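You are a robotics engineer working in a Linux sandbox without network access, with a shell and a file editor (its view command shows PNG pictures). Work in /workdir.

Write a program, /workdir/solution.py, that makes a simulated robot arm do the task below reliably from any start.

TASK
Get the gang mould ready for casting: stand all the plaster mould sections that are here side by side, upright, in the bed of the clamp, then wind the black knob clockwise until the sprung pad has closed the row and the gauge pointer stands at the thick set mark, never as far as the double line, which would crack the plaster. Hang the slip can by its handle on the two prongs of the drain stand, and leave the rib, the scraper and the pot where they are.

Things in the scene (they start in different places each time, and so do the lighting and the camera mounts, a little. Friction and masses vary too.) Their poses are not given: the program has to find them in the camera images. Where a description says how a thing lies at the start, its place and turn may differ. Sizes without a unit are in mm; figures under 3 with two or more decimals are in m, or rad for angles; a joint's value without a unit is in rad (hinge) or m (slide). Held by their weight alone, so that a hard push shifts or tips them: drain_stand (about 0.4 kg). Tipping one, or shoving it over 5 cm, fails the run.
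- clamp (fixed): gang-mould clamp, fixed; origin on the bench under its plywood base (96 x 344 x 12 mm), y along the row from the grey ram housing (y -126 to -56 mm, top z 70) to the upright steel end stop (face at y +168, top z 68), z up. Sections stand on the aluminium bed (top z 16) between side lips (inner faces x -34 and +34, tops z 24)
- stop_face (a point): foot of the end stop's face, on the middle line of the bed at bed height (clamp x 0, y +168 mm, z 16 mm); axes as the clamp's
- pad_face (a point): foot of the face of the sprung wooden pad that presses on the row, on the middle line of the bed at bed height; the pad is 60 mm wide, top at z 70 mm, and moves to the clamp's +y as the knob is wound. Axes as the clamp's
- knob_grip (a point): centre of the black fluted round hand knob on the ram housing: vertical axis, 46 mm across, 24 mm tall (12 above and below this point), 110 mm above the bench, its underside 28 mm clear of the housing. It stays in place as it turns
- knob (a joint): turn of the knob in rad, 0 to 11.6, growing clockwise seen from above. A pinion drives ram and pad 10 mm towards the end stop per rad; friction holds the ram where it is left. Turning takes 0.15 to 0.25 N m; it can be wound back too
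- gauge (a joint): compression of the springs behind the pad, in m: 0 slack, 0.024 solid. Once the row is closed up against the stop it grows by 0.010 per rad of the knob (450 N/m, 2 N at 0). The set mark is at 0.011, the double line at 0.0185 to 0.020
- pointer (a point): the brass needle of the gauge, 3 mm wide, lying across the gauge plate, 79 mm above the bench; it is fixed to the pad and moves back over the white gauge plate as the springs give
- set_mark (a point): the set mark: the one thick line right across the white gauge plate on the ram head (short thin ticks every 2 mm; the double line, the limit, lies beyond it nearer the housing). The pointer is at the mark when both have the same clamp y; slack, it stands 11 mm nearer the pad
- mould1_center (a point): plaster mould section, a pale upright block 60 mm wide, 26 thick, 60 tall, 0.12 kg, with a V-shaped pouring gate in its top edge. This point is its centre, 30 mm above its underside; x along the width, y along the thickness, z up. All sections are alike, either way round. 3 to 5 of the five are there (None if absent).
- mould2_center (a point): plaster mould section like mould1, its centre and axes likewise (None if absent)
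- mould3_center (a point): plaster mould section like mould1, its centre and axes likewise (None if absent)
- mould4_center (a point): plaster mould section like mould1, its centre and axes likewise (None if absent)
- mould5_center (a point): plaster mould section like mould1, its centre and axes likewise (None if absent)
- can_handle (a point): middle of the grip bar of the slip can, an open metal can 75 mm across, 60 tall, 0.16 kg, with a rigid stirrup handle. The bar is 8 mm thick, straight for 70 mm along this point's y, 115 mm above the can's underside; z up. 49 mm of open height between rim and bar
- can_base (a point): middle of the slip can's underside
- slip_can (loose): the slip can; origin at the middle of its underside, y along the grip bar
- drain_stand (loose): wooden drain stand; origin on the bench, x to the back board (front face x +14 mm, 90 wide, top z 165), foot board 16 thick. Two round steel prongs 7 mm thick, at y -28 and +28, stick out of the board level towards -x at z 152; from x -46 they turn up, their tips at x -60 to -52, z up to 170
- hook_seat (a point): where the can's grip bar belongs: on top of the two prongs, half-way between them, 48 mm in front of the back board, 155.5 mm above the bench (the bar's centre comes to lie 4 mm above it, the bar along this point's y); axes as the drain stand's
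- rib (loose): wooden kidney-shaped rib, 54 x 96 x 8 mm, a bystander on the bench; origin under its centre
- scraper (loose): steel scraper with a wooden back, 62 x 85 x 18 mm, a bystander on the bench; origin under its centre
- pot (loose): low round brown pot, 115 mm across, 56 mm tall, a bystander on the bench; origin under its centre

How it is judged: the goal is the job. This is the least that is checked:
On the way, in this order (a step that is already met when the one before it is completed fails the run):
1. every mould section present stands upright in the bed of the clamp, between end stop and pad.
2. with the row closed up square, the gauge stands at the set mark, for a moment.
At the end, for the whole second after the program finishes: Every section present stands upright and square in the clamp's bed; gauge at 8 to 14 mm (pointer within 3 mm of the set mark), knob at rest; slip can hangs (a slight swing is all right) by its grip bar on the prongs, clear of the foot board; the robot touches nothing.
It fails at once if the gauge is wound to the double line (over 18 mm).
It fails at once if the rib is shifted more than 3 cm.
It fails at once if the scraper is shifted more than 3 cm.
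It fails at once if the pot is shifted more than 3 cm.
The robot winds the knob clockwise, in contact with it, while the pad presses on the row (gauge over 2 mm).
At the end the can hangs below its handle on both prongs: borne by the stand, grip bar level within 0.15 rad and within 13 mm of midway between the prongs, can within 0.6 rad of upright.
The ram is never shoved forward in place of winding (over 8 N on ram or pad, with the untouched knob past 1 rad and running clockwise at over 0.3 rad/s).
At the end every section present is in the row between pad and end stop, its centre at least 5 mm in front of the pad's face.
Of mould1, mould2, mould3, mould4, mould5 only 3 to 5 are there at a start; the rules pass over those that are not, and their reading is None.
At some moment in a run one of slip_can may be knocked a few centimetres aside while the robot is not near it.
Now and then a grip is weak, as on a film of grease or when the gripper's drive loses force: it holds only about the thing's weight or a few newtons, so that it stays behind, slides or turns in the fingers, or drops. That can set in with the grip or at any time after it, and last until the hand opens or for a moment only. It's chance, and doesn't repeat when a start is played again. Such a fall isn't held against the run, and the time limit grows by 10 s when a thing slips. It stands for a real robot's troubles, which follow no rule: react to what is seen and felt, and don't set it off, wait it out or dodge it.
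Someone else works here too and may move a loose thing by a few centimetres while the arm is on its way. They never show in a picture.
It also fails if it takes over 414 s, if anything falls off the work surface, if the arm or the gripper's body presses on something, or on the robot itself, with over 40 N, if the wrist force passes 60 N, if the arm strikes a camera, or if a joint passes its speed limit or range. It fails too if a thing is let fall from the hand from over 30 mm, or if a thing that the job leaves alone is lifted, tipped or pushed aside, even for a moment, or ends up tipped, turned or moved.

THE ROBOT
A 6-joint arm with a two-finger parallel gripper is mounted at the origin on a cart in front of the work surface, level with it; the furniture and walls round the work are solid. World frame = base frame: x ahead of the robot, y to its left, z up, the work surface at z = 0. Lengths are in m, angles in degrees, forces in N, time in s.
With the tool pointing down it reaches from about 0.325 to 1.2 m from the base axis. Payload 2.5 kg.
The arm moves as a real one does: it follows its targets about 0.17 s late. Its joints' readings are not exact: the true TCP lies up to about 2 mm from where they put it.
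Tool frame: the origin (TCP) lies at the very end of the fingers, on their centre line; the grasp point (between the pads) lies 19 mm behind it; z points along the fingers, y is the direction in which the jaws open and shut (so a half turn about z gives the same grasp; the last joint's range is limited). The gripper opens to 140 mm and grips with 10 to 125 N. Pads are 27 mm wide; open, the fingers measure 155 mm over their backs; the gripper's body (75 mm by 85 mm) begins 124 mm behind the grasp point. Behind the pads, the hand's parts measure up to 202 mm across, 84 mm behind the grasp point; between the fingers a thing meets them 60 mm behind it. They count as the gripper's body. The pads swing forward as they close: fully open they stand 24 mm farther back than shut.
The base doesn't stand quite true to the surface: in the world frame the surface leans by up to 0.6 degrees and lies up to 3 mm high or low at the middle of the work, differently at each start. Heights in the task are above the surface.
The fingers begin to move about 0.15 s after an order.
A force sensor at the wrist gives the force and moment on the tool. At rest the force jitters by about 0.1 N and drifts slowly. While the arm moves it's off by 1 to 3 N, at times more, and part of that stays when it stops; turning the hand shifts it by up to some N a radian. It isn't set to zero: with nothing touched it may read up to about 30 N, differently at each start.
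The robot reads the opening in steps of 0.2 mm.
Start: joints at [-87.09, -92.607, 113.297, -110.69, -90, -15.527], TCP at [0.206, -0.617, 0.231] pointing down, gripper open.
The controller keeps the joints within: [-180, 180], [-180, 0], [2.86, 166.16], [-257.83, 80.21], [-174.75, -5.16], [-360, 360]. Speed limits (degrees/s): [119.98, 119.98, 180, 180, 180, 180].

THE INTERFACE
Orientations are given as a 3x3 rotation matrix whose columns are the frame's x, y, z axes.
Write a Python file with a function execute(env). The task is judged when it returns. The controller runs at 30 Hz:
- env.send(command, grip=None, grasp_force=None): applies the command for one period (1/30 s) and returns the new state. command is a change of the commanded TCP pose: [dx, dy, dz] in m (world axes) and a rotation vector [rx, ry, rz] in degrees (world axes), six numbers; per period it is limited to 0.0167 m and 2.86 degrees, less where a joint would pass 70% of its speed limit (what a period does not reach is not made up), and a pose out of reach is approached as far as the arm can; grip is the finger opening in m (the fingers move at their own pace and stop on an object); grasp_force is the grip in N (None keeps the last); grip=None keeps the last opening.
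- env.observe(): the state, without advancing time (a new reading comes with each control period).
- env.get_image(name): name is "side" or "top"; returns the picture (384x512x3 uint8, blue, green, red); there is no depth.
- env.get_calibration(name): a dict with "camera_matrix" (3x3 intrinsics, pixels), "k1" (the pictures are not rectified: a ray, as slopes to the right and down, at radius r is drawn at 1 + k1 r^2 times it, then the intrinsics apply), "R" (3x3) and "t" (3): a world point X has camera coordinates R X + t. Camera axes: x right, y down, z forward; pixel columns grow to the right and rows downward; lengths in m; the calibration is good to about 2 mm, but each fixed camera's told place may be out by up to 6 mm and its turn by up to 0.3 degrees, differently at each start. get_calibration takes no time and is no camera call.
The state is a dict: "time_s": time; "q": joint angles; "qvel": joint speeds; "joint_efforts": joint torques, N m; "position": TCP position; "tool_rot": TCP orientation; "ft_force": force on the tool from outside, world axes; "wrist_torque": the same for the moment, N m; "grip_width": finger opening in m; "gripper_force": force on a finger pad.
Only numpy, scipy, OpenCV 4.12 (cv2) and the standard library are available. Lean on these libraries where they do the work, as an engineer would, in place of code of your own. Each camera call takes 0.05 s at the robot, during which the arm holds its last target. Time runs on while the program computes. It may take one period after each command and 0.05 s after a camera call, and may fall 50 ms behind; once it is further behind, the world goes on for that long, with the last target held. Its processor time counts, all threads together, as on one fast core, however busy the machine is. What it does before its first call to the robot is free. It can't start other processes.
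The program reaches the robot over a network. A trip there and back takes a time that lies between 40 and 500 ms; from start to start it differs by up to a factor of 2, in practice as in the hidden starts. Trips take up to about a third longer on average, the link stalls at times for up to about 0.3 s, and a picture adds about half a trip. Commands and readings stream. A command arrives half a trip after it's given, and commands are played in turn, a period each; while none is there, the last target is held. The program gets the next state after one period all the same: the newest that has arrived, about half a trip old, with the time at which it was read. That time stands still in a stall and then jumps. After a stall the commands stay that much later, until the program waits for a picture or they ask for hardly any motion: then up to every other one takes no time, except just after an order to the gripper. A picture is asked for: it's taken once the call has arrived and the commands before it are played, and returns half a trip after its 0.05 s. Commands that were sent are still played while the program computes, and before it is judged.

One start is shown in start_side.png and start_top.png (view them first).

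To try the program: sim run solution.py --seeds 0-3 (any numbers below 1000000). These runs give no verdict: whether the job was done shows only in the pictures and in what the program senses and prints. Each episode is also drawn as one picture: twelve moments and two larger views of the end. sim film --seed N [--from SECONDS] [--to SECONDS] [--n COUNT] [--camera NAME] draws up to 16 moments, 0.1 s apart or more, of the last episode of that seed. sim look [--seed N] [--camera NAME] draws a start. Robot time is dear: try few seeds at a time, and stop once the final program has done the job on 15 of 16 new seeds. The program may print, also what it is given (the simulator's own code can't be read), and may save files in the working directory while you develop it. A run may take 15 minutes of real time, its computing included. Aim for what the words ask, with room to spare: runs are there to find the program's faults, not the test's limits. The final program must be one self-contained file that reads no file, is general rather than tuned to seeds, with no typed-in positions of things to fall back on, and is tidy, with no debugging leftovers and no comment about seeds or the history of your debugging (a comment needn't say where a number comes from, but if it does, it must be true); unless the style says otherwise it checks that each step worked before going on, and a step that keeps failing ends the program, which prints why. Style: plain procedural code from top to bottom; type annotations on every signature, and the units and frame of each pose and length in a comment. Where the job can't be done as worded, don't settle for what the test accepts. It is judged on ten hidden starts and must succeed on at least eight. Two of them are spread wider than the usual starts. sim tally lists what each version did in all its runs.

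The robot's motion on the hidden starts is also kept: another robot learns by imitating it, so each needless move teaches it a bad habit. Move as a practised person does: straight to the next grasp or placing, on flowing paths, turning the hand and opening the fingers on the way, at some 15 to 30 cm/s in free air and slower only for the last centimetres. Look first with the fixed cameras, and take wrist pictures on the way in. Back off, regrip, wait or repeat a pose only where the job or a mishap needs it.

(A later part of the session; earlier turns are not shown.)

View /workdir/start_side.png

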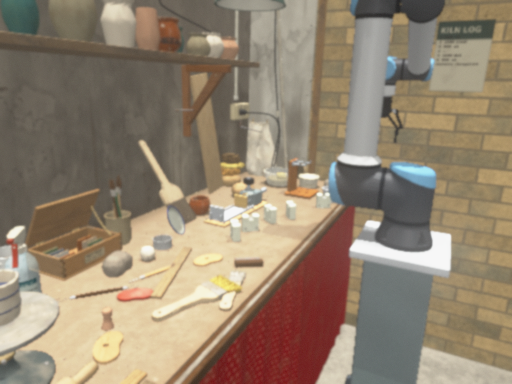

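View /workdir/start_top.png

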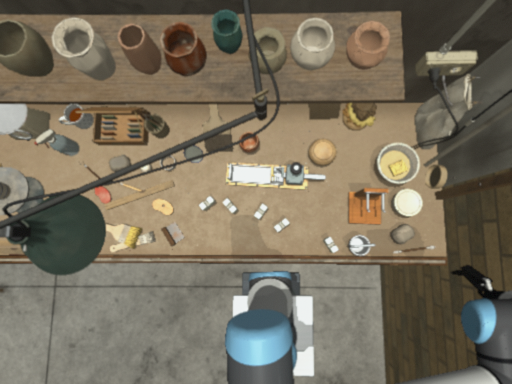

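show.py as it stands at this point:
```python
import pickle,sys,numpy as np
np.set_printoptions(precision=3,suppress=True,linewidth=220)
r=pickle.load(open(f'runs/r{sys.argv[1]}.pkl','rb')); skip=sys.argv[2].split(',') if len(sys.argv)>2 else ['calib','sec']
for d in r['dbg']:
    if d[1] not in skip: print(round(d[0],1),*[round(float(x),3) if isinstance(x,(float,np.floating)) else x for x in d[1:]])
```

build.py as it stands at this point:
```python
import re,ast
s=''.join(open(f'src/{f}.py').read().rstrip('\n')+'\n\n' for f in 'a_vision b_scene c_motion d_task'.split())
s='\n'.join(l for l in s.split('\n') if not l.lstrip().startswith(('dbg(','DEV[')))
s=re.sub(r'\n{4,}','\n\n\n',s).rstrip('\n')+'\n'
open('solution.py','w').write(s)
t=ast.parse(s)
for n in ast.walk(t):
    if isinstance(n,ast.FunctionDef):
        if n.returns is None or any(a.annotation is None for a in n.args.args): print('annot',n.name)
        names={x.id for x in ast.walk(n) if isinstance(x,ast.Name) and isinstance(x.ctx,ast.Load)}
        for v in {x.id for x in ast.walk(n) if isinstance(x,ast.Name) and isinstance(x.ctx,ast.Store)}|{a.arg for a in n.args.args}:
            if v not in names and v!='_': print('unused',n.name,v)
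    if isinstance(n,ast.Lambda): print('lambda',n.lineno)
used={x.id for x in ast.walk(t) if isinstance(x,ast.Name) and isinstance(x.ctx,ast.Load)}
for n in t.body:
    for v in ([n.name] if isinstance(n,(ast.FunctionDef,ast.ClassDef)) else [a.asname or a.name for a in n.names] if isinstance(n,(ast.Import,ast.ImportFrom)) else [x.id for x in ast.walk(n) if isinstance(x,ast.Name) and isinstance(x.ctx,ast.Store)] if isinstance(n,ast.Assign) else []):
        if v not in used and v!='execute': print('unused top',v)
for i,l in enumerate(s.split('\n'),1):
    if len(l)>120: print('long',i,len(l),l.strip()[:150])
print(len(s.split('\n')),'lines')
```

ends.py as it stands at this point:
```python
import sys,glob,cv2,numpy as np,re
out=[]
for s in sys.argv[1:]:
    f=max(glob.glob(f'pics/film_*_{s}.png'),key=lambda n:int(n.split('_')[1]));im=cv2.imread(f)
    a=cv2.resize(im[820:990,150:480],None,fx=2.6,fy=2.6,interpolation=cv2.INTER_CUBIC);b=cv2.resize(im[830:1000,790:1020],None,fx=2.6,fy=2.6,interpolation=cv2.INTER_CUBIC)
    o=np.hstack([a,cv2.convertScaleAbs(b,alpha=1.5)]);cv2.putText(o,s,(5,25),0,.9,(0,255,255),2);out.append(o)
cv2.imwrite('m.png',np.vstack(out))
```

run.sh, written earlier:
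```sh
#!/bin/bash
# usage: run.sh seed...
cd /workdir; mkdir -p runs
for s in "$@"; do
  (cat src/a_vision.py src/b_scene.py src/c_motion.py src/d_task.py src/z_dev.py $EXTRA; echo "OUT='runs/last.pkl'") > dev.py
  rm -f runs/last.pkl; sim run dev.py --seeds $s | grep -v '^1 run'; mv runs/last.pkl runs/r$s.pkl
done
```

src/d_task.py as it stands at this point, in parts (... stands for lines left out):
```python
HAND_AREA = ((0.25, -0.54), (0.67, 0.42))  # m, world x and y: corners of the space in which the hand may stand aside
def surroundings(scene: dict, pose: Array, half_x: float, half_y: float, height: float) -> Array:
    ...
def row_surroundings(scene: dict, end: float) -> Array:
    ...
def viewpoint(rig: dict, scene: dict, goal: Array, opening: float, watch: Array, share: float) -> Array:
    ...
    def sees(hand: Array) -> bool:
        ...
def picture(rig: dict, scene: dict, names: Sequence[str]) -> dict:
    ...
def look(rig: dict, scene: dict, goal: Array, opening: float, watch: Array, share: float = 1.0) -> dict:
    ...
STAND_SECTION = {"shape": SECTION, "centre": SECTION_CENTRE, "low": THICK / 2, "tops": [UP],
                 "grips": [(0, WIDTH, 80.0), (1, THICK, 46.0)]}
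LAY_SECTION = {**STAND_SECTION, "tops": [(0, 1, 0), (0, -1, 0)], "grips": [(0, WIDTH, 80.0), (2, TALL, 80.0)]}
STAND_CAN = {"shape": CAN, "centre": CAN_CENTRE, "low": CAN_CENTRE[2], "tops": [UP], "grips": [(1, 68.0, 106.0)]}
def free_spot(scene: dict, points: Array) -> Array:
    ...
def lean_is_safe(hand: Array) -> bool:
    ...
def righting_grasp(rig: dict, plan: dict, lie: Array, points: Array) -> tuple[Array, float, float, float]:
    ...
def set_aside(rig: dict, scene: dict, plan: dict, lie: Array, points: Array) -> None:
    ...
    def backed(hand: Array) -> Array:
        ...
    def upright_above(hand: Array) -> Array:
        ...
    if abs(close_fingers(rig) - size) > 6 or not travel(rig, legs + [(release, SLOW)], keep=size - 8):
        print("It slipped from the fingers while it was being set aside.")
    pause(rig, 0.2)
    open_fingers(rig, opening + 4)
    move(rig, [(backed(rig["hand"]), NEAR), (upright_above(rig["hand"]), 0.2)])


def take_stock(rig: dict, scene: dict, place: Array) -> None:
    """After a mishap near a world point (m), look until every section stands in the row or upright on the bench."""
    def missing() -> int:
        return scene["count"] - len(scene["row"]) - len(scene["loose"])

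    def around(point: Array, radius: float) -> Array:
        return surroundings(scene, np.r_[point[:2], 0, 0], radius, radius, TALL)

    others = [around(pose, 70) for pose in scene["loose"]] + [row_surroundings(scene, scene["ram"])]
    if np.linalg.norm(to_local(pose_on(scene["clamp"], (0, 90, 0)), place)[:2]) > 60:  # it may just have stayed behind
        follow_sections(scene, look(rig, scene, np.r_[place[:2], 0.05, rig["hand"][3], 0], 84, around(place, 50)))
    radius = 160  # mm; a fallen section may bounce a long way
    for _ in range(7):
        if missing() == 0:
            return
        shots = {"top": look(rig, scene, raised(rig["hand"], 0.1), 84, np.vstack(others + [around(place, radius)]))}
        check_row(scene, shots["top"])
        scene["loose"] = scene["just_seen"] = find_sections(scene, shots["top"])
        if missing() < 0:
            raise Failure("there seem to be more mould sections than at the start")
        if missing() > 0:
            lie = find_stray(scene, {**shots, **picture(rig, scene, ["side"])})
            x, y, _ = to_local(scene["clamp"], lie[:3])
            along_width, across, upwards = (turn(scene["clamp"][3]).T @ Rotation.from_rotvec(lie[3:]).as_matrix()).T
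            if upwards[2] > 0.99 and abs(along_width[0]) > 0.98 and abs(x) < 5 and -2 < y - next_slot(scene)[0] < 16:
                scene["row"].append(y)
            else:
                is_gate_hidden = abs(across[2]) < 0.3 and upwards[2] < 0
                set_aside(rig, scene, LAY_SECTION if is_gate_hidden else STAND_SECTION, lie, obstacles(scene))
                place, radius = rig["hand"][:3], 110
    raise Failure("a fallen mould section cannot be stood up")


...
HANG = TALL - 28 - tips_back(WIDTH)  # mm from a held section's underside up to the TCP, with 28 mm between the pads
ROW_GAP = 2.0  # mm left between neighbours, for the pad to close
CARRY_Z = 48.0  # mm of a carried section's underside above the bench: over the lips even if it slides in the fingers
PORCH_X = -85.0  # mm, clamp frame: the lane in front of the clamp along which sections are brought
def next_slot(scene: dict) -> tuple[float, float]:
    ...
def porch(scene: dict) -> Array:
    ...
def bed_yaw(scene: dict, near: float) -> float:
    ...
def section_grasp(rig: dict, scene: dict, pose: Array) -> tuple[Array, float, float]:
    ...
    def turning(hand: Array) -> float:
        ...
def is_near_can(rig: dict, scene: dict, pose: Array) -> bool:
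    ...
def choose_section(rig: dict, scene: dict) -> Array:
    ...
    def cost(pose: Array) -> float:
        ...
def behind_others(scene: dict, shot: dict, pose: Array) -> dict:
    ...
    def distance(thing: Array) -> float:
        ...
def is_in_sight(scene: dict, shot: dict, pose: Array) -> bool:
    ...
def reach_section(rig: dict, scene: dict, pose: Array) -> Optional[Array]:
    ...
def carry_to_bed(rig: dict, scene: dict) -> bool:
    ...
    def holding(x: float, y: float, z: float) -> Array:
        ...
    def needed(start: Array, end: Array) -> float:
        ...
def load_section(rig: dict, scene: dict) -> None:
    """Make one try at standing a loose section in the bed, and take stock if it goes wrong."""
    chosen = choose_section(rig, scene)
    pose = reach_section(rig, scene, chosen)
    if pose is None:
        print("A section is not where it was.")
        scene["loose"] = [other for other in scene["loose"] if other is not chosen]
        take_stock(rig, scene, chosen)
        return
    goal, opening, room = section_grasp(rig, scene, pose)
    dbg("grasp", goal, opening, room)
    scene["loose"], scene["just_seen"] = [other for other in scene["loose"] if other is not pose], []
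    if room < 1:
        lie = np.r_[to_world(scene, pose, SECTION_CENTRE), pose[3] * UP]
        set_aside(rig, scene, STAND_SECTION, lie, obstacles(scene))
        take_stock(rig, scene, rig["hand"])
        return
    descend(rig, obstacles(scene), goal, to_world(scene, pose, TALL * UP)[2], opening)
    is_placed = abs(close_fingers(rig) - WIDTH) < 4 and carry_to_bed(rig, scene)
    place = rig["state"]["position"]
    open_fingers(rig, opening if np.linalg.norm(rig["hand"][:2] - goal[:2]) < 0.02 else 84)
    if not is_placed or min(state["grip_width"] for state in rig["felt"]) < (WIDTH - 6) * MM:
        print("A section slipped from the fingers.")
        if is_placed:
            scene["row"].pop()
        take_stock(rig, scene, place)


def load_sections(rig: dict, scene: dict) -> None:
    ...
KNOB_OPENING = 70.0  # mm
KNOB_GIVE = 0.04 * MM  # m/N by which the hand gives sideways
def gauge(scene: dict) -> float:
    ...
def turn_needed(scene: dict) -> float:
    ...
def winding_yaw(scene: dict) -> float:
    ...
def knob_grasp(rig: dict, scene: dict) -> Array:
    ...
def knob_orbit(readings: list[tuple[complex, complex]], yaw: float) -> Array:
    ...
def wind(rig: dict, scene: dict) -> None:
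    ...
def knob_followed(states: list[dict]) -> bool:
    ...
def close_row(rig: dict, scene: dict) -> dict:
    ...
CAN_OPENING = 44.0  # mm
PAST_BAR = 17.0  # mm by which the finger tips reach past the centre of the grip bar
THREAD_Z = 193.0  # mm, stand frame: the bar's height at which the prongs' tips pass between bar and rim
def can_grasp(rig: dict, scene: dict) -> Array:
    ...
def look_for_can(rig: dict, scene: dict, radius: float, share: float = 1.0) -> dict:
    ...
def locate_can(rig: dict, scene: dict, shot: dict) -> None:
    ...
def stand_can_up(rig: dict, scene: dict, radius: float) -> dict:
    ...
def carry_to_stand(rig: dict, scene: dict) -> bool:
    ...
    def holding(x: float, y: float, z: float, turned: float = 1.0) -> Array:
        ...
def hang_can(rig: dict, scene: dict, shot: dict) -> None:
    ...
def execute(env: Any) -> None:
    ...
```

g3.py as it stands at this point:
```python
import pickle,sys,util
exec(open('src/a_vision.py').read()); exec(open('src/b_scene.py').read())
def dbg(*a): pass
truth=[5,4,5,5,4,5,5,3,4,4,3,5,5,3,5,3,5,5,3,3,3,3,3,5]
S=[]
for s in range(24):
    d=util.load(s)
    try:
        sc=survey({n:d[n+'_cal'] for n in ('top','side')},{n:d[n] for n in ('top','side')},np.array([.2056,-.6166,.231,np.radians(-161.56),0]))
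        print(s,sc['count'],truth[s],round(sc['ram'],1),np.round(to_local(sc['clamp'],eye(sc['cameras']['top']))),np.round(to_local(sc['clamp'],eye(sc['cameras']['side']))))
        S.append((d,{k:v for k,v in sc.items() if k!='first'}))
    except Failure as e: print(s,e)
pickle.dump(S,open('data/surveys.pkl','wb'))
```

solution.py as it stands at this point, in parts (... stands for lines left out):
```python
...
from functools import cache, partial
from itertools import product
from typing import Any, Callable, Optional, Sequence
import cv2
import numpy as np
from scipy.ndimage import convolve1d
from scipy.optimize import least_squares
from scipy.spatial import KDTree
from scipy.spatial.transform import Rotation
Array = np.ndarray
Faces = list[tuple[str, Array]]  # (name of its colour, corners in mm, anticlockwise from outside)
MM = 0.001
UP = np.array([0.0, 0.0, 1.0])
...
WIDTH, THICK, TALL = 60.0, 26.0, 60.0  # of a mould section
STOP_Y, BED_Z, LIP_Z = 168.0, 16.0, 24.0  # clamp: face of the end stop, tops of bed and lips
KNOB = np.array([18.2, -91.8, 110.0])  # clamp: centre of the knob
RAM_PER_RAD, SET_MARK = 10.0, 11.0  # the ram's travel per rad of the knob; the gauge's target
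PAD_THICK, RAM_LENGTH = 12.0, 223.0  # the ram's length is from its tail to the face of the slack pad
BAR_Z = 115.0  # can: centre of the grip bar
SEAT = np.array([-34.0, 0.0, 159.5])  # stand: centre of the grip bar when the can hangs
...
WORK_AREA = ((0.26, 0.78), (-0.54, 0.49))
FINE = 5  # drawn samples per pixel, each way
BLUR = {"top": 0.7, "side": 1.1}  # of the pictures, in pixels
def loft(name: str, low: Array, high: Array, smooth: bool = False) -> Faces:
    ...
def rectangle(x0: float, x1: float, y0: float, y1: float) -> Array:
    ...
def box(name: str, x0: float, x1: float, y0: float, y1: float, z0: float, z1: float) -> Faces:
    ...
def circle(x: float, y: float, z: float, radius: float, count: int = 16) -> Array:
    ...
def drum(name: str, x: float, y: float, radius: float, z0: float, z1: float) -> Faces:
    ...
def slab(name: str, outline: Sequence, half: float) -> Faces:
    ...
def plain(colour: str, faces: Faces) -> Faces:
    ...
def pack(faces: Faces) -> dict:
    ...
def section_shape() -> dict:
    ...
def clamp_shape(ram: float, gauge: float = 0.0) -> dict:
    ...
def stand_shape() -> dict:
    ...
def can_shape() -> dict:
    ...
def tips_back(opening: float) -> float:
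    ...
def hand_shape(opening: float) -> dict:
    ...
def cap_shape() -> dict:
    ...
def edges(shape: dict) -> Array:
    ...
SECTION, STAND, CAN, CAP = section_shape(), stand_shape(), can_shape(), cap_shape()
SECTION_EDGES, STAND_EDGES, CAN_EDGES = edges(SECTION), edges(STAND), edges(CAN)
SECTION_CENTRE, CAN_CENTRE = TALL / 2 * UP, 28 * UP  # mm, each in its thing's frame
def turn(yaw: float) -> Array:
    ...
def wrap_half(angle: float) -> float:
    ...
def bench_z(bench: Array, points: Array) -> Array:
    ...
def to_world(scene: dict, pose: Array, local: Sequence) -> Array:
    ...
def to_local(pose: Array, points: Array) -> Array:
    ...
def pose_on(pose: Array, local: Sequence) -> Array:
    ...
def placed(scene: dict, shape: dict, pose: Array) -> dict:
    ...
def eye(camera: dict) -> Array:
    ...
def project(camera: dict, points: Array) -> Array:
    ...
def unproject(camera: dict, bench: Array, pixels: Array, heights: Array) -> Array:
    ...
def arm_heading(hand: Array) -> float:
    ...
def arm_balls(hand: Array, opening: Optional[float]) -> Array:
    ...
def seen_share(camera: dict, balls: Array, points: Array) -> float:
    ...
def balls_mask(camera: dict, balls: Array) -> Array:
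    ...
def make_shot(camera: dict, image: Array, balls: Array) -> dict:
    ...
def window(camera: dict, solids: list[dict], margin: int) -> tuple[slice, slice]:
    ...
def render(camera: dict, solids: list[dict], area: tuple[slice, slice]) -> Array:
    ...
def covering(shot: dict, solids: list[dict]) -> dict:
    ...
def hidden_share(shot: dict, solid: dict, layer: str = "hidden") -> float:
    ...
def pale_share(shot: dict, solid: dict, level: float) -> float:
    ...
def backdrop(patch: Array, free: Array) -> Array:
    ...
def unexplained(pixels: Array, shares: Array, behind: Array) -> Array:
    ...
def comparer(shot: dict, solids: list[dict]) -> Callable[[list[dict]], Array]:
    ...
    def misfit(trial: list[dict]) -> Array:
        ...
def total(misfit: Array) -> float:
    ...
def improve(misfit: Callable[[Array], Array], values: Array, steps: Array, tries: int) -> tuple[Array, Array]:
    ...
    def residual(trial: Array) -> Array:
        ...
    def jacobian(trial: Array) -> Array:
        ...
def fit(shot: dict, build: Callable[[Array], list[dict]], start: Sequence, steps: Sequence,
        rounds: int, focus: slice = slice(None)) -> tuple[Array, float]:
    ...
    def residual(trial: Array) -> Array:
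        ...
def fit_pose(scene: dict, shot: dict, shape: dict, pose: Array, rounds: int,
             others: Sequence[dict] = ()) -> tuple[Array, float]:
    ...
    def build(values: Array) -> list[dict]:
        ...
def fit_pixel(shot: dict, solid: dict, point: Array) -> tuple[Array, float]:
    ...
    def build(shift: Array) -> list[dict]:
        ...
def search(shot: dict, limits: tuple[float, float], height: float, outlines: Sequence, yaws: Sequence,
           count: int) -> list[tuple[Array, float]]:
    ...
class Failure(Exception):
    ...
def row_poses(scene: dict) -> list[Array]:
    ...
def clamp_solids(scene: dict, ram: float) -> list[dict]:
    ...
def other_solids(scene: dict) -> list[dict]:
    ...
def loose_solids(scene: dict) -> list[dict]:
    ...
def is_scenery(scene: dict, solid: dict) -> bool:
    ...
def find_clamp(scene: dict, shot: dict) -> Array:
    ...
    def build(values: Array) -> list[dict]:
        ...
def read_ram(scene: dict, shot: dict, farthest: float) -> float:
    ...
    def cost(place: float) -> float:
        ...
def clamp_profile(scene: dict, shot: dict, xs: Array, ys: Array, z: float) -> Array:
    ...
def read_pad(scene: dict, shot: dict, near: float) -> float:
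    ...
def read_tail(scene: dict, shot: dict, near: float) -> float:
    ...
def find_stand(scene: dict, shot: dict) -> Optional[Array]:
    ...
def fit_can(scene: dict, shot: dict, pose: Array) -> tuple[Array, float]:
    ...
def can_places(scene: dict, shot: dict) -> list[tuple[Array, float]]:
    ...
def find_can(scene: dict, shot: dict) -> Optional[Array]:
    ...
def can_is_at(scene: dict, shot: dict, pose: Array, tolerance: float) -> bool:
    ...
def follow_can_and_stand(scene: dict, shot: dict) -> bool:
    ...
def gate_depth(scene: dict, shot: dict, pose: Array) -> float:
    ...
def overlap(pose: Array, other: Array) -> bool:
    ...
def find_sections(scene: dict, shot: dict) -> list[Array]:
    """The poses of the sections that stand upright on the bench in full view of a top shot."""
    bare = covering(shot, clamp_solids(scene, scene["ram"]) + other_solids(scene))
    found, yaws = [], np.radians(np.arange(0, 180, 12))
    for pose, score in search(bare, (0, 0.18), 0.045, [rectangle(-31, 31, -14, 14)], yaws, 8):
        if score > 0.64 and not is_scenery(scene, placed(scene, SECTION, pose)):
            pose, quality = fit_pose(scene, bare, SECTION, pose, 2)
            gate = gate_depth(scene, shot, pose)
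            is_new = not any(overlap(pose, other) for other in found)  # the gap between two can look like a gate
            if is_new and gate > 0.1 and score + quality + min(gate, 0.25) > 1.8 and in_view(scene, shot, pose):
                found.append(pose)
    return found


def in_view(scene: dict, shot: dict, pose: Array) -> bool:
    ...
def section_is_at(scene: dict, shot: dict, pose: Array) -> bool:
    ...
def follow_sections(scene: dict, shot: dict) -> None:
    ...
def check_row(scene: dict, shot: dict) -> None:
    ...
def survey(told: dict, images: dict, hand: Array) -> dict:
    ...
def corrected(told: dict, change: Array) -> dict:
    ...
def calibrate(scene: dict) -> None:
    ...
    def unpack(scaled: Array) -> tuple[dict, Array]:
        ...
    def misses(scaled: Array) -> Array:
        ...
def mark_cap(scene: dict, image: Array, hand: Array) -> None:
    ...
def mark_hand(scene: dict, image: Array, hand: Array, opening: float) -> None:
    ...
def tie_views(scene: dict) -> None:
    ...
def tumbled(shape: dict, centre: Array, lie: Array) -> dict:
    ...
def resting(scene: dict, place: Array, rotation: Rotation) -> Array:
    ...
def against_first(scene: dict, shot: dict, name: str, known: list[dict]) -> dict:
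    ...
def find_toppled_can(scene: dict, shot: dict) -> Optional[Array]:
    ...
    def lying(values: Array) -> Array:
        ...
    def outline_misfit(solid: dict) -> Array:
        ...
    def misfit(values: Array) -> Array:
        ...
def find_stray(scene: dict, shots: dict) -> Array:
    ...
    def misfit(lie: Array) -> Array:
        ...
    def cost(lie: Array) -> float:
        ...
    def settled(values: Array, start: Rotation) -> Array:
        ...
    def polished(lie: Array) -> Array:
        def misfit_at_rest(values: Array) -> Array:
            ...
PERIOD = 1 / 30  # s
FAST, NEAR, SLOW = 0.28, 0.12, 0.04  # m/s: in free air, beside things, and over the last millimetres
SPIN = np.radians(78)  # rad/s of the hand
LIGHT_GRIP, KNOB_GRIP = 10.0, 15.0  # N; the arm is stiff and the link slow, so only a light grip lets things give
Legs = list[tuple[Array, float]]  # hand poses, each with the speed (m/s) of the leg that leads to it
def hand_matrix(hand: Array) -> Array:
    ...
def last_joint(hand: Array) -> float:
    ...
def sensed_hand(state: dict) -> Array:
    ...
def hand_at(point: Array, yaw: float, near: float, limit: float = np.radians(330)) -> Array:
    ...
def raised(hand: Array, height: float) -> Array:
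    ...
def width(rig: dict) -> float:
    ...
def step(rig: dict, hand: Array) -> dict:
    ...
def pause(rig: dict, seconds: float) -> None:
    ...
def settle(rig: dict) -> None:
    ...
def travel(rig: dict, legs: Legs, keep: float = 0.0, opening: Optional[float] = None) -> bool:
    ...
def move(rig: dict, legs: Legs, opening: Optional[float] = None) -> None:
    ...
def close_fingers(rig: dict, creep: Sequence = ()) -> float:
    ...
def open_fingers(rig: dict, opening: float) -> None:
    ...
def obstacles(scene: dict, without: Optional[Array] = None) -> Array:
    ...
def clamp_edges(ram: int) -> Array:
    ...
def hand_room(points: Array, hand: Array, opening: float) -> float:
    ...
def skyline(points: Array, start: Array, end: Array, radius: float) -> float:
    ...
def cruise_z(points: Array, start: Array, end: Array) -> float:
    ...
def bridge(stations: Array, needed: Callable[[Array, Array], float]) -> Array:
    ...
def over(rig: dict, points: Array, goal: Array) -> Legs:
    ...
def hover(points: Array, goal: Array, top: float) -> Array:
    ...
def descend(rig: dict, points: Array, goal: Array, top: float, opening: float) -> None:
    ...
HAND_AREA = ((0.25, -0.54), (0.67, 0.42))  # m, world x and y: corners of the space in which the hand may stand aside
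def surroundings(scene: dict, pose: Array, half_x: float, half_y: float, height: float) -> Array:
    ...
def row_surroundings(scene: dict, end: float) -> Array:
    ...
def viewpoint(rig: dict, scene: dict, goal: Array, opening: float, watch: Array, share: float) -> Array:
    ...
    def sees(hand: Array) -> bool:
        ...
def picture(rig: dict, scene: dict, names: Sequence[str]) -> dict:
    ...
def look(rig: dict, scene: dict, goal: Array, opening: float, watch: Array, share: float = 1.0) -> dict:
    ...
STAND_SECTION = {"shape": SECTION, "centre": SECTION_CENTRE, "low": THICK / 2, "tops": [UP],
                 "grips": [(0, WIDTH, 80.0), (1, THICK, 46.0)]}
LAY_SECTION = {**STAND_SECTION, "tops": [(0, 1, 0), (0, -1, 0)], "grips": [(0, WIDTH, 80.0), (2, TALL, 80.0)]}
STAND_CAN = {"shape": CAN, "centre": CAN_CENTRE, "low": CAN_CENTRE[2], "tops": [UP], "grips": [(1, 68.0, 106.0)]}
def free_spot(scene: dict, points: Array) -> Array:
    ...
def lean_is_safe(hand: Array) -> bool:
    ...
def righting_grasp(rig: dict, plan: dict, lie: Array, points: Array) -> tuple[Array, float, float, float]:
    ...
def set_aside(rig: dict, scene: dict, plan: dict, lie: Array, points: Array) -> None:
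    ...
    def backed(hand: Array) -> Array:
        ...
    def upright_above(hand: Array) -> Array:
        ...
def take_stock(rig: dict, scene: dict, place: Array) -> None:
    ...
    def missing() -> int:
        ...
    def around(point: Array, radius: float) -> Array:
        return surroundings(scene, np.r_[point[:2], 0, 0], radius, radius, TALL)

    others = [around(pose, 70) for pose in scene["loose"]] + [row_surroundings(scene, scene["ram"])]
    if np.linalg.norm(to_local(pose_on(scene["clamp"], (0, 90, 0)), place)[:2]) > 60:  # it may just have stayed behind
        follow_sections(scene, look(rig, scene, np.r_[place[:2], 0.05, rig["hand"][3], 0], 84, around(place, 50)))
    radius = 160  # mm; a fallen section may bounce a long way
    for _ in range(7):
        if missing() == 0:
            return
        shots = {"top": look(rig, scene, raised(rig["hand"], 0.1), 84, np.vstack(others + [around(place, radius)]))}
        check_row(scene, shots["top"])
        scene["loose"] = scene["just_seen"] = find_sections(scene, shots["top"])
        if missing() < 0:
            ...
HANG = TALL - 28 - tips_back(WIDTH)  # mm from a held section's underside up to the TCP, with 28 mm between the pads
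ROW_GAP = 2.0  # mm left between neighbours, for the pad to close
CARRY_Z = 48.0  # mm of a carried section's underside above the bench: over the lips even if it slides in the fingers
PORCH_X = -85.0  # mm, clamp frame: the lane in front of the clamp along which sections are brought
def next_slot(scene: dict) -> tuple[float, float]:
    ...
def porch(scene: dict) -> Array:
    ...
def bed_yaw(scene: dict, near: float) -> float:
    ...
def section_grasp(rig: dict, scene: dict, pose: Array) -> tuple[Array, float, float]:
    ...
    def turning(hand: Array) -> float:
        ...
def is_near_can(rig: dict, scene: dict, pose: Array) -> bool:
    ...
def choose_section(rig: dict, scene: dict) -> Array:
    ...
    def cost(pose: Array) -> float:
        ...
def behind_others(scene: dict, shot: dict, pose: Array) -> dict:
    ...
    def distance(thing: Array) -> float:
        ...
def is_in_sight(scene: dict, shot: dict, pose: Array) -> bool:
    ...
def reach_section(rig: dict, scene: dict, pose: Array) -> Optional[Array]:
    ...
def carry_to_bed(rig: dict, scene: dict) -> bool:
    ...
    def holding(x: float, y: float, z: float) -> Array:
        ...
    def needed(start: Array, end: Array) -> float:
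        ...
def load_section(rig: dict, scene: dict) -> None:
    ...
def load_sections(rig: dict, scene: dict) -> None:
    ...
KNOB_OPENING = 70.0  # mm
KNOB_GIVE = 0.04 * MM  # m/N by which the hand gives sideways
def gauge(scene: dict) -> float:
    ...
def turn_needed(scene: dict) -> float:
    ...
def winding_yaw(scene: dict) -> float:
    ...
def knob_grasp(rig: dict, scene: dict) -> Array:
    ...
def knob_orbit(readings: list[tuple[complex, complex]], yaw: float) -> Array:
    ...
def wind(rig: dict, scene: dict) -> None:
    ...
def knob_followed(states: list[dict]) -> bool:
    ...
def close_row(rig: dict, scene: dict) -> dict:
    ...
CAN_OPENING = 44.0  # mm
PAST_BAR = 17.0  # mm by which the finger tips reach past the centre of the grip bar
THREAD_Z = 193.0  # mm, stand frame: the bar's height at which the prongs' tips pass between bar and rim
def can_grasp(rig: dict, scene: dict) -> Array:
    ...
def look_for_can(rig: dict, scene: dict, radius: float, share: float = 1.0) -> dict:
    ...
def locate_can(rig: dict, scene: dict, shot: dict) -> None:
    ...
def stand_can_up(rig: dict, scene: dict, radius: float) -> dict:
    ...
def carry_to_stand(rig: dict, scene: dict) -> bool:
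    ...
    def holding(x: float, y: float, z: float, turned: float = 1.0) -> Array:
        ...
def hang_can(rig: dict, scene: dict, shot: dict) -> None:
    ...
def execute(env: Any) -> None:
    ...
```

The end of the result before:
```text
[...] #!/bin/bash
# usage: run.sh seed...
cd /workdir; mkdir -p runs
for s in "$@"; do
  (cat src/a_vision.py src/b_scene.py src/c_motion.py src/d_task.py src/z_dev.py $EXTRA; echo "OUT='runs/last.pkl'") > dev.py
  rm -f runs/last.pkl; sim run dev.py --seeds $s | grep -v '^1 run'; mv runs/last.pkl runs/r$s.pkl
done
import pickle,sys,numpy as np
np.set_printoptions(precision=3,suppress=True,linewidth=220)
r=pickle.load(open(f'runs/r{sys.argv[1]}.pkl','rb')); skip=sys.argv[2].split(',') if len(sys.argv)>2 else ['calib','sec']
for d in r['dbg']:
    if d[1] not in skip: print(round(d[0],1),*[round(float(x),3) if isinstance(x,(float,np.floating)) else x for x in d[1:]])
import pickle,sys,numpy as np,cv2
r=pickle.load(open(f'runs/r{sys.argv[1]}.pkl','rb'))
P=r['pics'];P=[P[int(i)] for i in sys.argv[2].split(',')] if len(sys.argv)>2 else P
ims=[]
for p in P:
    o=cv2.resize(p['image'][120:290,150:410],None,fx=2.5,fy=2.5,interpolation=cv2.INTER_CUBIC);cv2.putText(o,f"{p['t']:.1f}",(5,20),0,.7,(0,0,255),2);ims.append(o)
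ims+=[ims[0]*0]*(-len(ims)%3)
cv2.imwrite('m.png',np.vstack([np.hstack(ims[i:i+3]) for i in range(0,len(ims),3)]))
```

```bash
cd /workdir && sed -n 270,300p src/d_task.py; sed -i 's/take_stock(rig, scene, chosen)/take_stock(rig, scene, chosen[:3])/; s/take_stock(rig, scene, rig\["hand"\])/take_stock(rig, scene, rig["hand"][:3])/' src/d_task.py; grep -n "take_stock(" src/d_task.py; export OMP_NUM_THREADS=1 OPENBLAS_NUM_THREADS=1; ./run.sh 108; python3 show.py 108 calib,cap,hand,tie | head -120
```

```text
    """Bring the open hand close to a section and make sure of its place; returns its pose, or None if it is gone.

    From straight above it only the side camera sees it. If that view is blocked, or shows that it or a close
    neighbour has been moved, or the can nearby must be seen too, the top camera looks past the hand.
    """
    if any(pose is seen for seen in scene["just_seen"]) and np.linalg.norm(pose[:2] - rig["hand"][:2]) < 0.16:
        return pose
    goal, opening, _ = section_grasp(rig, scene, pose)
    above, camera = hover(obstacles(scene), goal, to_world(scene, pose, TALL * UP)[2]), scene["cameras"]["side"]
    foreseen = {**scene["first"]["side"], "camera": camera, "hidden": balls_mask(camera, arm_balls(above, opening))}
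    must_see_can, moved = bool(scene["ties"]) and is_near_can(rig, scene, pose), []
    if is_in_sight(scene, foreseen, pose) and not must_see_can:
        close = [other for other in scene["loose"] if is_in_sight(scene, foreseen, other)
                 and hand_room(to_world(scene, other, SECTION_EDGES), goal, opening) < 35]
        move(rig, over(rig, obstacles(scene), above), opening)
        shot = picture(rig, scene, ["side"])["side"]
        moved = [other for other in close if not section_is_at(scene, behind_others(scene, shot, other), other)]
        if not moved:
            return pose
    for half_size in (42, 80):  # mm
        watch = [surroundings(scene, other, half_size, half_size - 12, TALL) for other in (pose, *moved)]
        if must_see_can:
            watch.append(surroundings(scene, scene["can"], 85, 85, 60))
        shot = look(rig, scene, goal, opening, np.vstack(watch))
        follow_can_and_stand(scene, shot)
        follow_sections(scene, shot)
        seen = [new for new in scene["loose"] if in_view(scene, shot, new)]
        gaps = [np.linalg.norm(new[:2] - pose[:2]) for new in seen]
        if seen and min(gaps) < 0.05 and len(scene["loose"]) + len(scene["row"]) == scene["count"]:
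            return seen[np.argmin(gaps)]
    return None
154:def take_stock(rig: dict, scene: dict, place: Array) -> None:
340:        take_stock(rig, scene, chosen[:3])
348:        take_stock(rig, scene, rig["hand"][:3])
358:        take_stock(rig, scene, place)
373:        take_stock(rig, scene, to_world(scene, scene["clamp"], (0, 90, 0)))
seed 108: ran (74.01 s, 2.47 s of it while the program computed)
  peaks (forces smoothed over 0.04 s; joint_speed as a share of its limit): {'wrist_N': 23.16, 'joint_speed': 0.5}; upsets: ['mould1 was moved 27 mm at 4.3 s', 'slip_can knocked at 28.4 s']
  printed:
    Done: 5 sections are clamped and the can hangs on the stand.
seed 108 drawn, picture: /workdir/pics/film_89_108.png
0 clamp [0.632 0.05  0.017 4.645] 0.901
0 ram 5.417 6.336 5.627
0 can [ 0.516 -0.255  0.     0.785] 0.915 0.829 1.0
0 sec [0.469 0.098 0.    1.205] 0.948 0.968 0.36
0 sec [ 0.525 -0.044  0.     1.85 ] 0.937 0.967 0.25
0 sec [0.536 0.046 0.    1.516] 0.934 0.967 0.322
0 sec [ 0.5   -0.122  0.     2.216] 0.917 0.966 0.257
0 sec [0.518 0.231 0.    2.568] 0.893 0.973 0.275
0 sec [ 0.748 -0.478  0.     2.153] 0.668 0.696 0.115
0 sec [0.757 0.43  0.    2.019] 0.668 0.872 0.079
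0 sec [ 0.76  -0.516  0.     1.546] 0.664 0.72 0.039
4.5 check [-0.413  1.377] 0.919 1.0
4.5 check [-0.53   0.133] 0.947 1.0
7.3 canpale 0.0
7.3 sec [0.47  0.101 0.    1.204] 0.947 0.968 0.356
7.3 sec [ 0.5   -0.118  0.     2.212] 0.916 0.968 0.261
7.3 sec [0.518 0.233 0.    2.577] 0.896 0.974 0.273
7.3 sec [0.521 0.028 0.    1.514] 0.855 0.921 0.307
7.3 sec [ 0.525 -0.04   0.     1.842] 0.847 0.947 0.268
7.3 sec [ 0.52  -0.003  0.     1.598] 0.685 0.928 0.407
7.3 sec [0.758 0.431 0.    2.023] 0.669 0.872 0.069
7.3 grasp [ 0.5   -0.119  0.031 -4.07   0.   ] 84.0 29.897
10.1 carry 0.105
14.8 check [-0.369  0.078] 0.918 1.0
14.8 grasp [ 0.518  0.233  0.031 -3.712  0.   ] 84.0 18.839
16.9 carry 0.079
21.1 check [-0.337  0.285] 0.865 1.0
21.1 grasp [ 0.47   0.101  0.03  -1.938  0.   ] 84.0 35.811
23.3 carry 0.079
27.6 stand [ 0.33  -0.123  0.     0.184]
27.6 can [ 0.517 -0.251  0.     0.768] 1.039 0.827 1.0
27.6 canmove [ 0.526  0.041  0.    -0.945]
27.6 sec [ 0.526 -0.04   0.     1.851] 0.853 0.965 0.191
27.6 sec [ 0.521 -0.012  0.     1.614] 0.725 0.893 0.258
27.6 sec [0.762 0.423 0.    2.03 ] 0.67 0.876 0.061
27.6 grasp [ 0.526 -0.04   0.03  -4.435  0.   ] 69.0 -4.563
27.6 aside [ 0.526 -0.04   0.027 -2.865 -0.   ] 26.0 0.0 [ 0.411  0.15   0.031 -2.792  0.   ]
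38.5 sec [0.411 0.148 0.    1.914] 0.945 0.899 0.2
38.5 sec [0.521 0.028 0.    1.525] 0.936 0.957 0.333
38.5 sec [ 0.573 -0.278  0.     1.431] 0.821 0.741 0.208
38.5 sec [0.761 0.426 0.    2.041] 0.673 0.878 0.071
38.5 grasp [ 0.411  0.148  0.03  -1.228  0.   ] 84.0 44.214
41.9 carry 0.079
46.8 check [0.092 0.035] 0.897 1.0
46.8 grasp [0.521 0.028 0.03  1.52  0.   ] 84.0 43.902
49.0 carry 0.079
53.4 row [0.165 0.654] -0.437 0.0 0.295
53.4 row [0.262 0.898] 0.447 0.0 0.291
53.4 row [ 0.773 -1.326] -0.687 0.0 0.317
53.4 row [-0.829 -0.37 ] 0.065 0.0 0.322
53.4 row [-0.371 -1.864] 0.567 0.0 0.318
53.4 stand [ 0.28  -0.798  0.    -0.142]
53.4 canpale 0.0
56.2 knob 45.571 [-12.6     0.695  13.794] 4.337 [ 0.652 -0.038  0.092  0.016  0.   ]
60.4 wound [-0.94   1.802]
62.9 pad 0.889 9.955 10.453
62.9 followed [0.171 0.052 0.002] -0.028 104
62.9 canpale 0.487
65.0 stand [ 0.313 -0.994  0.     0.031]
65.0 can [ 0.547 -0.278  0.     0.756] 1.032 0.879 1.0
65.0 canmove [ 30.714 -27.503   0.     -1.577]
71.8 canpale 1.0
71.8 canat [2.326 3.063 0.01 ] 0.909
```

View /workdir/pics/film_89_108.png

```bash
cd /workdir && cat > q1.py <<'E'
import pickle,glob,numpy as np
rows=[]
for f in glob.glob('runs/r*.pkl'):
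    r=pickle.load(open(f,'rb'))
    for d in r['dbg']:
        if d[1]=='sec' and len(d)==6:
            p,s,q,g=d[2:]
            if g>0.1 and s+q+min(g,.25)>1.7: rows.append((s+q+min(g,.25),s,q,g,f,round(d[0],1),np.round(p,3)))
rows.sort(key=lambda x:x[0])
print(len(rows))
for x in rows[:40]: print(*[round(float(v),3) for v in x[:4]],*x[4:])
E
python3 q1.py
```

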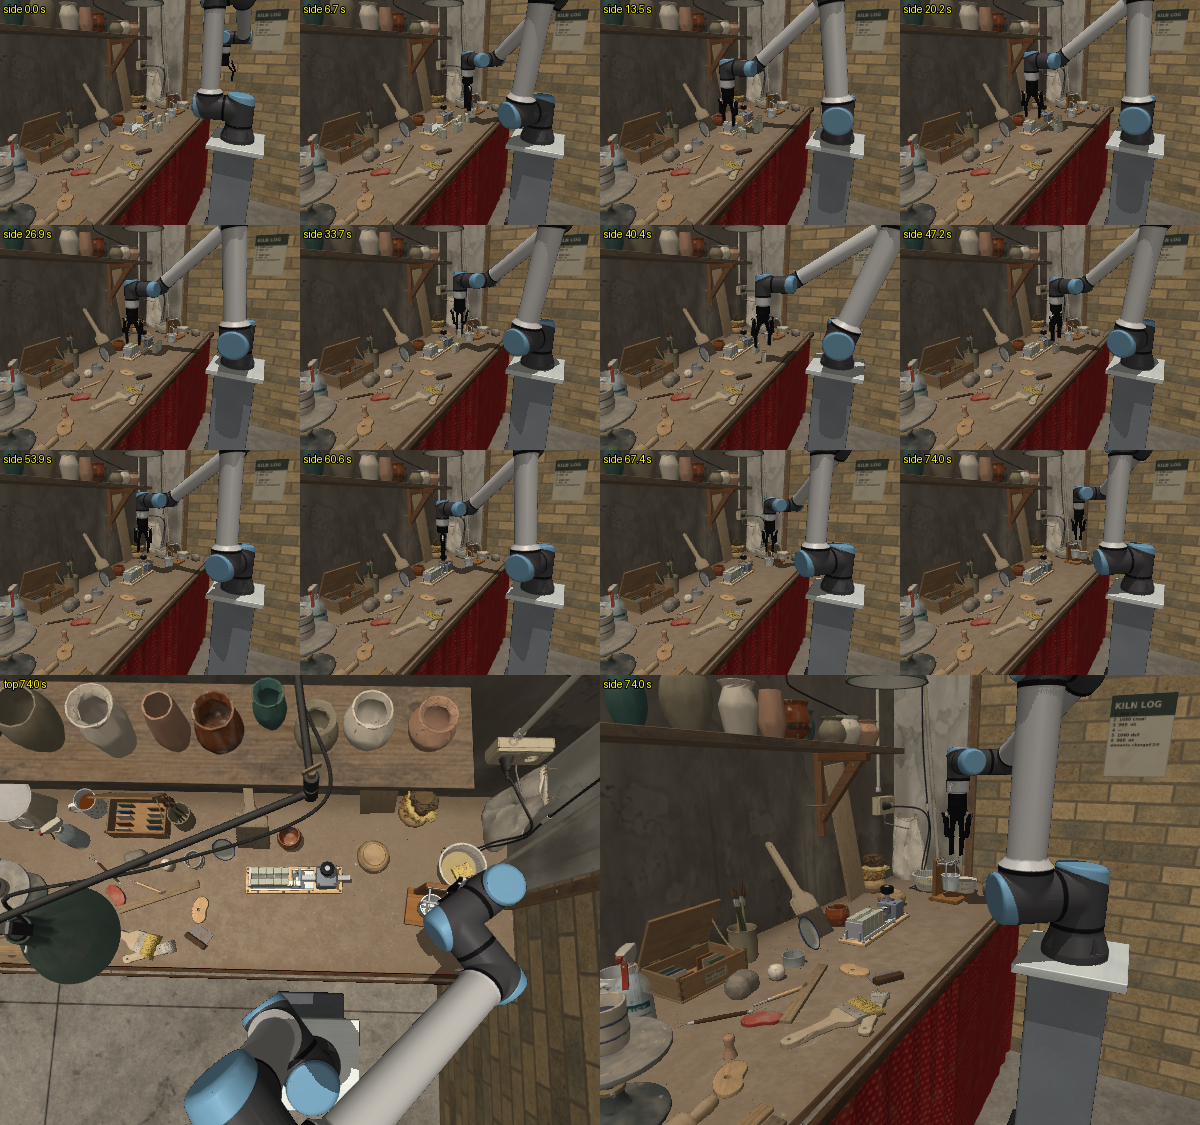

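```text
218
1.717 0.704 0.896 0.117 runs/r17.pkl 36.0 [0.423 0.076 0.    0.083]
1.753 0.704 0.921 0.129 runs/r11.pkl 51.9 [0.412 0.412 0.    0.876]
1.769 0.821 0.741 0.208 runs/r108.pkl 38.5 [ 0.573 -0.278  0.     1.431]
1.863 0.685 0.928 0.407 runs/r108.pkl 7.3 [ 0.52  -0.003  0.     1.598]
1.868 0.725 0.893 0.258 runs/r108.pkl 27.6 [ 0.521 -0.012  0.     1.614]
1.924 0.736 0.938 0.303 runs/r16.pkl 12.3 [0.482 0.258 0.    0.66 ]
1.982 0.758 0.973 0.385 runs/r11.pkl 0 [0.415 0.349 0.    2.121]
1.997 0.911 0.835 0.368 runs/r14.pkl 0 [0.43  0.21  0.    1.822]
2.002 0.931 0.831 0.24 runs/r20.pkl 6.7 [0.497 0.122 0.    1.106]
2.008 0.853 0.965 0.191 runs/r108.pkl 27.6 [ 0.526 -0.04   0.     1.851]
2.015 0.86 0.934 0.221 runs/r8.pkl 8.0 [ 0.439 -0.262  0.     0.857]
2.019 0.924 0.846 0.29 runs/r23.pkl 13.9 [0.466 0.144 0.    1.208]
2.026 0.855 0.921 0.307 runs/r108.pkl 7.3 [0.521 0.028 0.    1.514]
2.044 0.847 0.947 0.268 runs/r108.pkl 7.3 [ 0.525 -0.04   0.     1.842]
2.045 0.945 0.899 0.2 runs/r108.pkl 38.5 [0.411 0.148 0.    1.914]
2.045 0.856 0.98 0.208 runs/r23.pkl 4.4 [ 0.465 -0.264  0.     2.511]
2.059 0.854 0.955 0.322 runs/r14.pkl 0 [0.331 0.271 0.    2.56 ]
2.06 0.886 0.978 0.195 runs/r14.pkl 0 [ 0.409 -0.253  0.     2.881]
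2.067 0.848 0.969 0.292 runs/r1.pkl 12.6 [0.53  0.346 0.    2.819]
2.068 0.843 0.974 0.271 runs/r13.pkl 14.4 [0.435 0.232 0.    2.906]
2.069 0.857 0.962 0.314 runs/r19.pkl 0 [ 0.532  0.389  0.    -0.093]
2.07 0.843 0.977 0.278 runs/r13.pkl 36.8 [0.401 0.297 0.    0.618]
2.071 0.854 0.967 0.317 runs/r2.pkl 0 [ 0.552 -0.2    0.     0.471]
2.074 0.857 0.967 0.304 runs/r2.pkl 4.5 [ 0.548 -0.203  0.     0.473]
2.074 0.839 0.985 0.272 runs/r5.pkl 0 [0.499 0.209 0.    2.404]
2.074 0.857 0.967 0.295 runs/r1.pkl 0 [0.525 0.354 0.    2.823]
2.075 0.857 0.968 0.299 runs/r1.pkl 31.7 [0.53  0.346 0.    2.816]
2.081 0.879 0.952 0.304 runs/r23.pkl 13.9 [ 0.421 -0.124  0.     0.369]
2.082 0.88 0.983 0.22 runs/r23.pkl 0 [ 0.464 -0.265  0.     2.499]
2.087 0.88 0.957 0.316 runs/r23.pkl 4.4 [ 0.421 -0.125  0.     0.36 ]
2.09 0.873 0.967 0.413 runs/r0.pkl 0 [0.35  0.355 0.    1.651]
2.092 0.873 0.968 0.374 runs/r17.pkl 59.8 [0.564 0.09  0.    0.079]
2.093 0.859 0.985 0.317 runs/r8.pkl 0 [ 0.428 -0.276  0.     0.847]
2.094 0.886 0.958 0.399 runs/r3.pkl 3.7 [ 0.504 -0.229  0.     3.007]
2.095 0.863 0.982 0.285 runs/r13.pkl 24.8 [0.4   0.297 0.    0.6  ]
2.097 0.872 0.975 0.306 runs/r23.pkl 4.4 [ 0.388  0.313  0.    -0.048]
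2.099 0.929 0.966 0.204 runs/r14.pkl 0 [ 0.511 -0.112  0.     0.156]
2.103 0.872 0.981 0.322 runs/r16.pkl 63.0 [0.534 0.361 0.    0.066]
2.103 0.872 0.981 0.32 runs/r16.pkl 26.3 [0.535 0.361 0.    0.063]
2.104 0.883 0.971 0.305 runs/r12.pkl 0 [0.335 0.32  0.    0.723]
```

```bash
cd /workdir && python3 - <<'E'
p='src/d_task.py';s=open(p).read()
s=s.replace('''        check_row(scene, shots["top"])
        scene["loose"] =''','''        check_row(scene, shots["top"])
        follow_can_and_stand(scene, shots["top"])
        scene["loose"] =''')
open(p,'w').write(s)
p='src/b_scene.py';s=open(p).read()
s=s.replace("min(gate, 0.25) > 1.8 and","min(gate, 0.25) > 1.83 and")
open(p,'w').write(s)
E
export OMP_NUM_THREADS=1 OPENBLAS_NUM_THREADS=1; python3 build.py; python3 g3.py | awk '$2!=$3'; sim run solution.py --seeds 112-115 | grep -v drawn; python3 ends.py 112 113 114 115
```

```text
1698 lines
seed 112: ran (60.52 s, 1.71 s of it while the program computed)
  peaks (forces smoothed over 0.04 s; joint_speed as a share of its limit): {'wrist_N': 30.87, 'joint_speed': 0.55}; upsets: ['slip_can knocked at 26.4 s']
  printed:
    Done: 5 sections are clamped and the can hangs on the stand.
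seed 113: ran (61.32 s, 1.51 s of it while the program computed)
  peaks (forces smoothed over 0.04 s; joint_speed as a share of its limit): {'wrist_N': 16.97, 'joint_speed': 0.44}
  printed:
    Done: 5 sections are clamped and the can hangs on the stand.
seed 114: ran (63.31 s, 1.97 s of it while the program computed)
  peaks (forces smoothed over 0.04 s; joint_speed as a share of its limit): {'wrist_N': 11.22, 'joint_speed': 0.49}; upsets: ['slip_can knocked at 41.3 s']
  printed:
    A section slipped from the fingers.
    Done: 4 sections are clamped and the can hangs on the stand.
seed 115: ran (55.18 s, 1.66 s of it while the program computed)
  peaks (forces smoothed over 0.04 s; joint_speed as a share of its limit): {'wrist_N': 24.04, 'joint_speed': 0.59}; upsets: ['slip_can knocked at 9.1 s']
  printed:
    Done: 4 sections are clamped and the can hangs on the stand.
4 run
```

View /workdir/m.png

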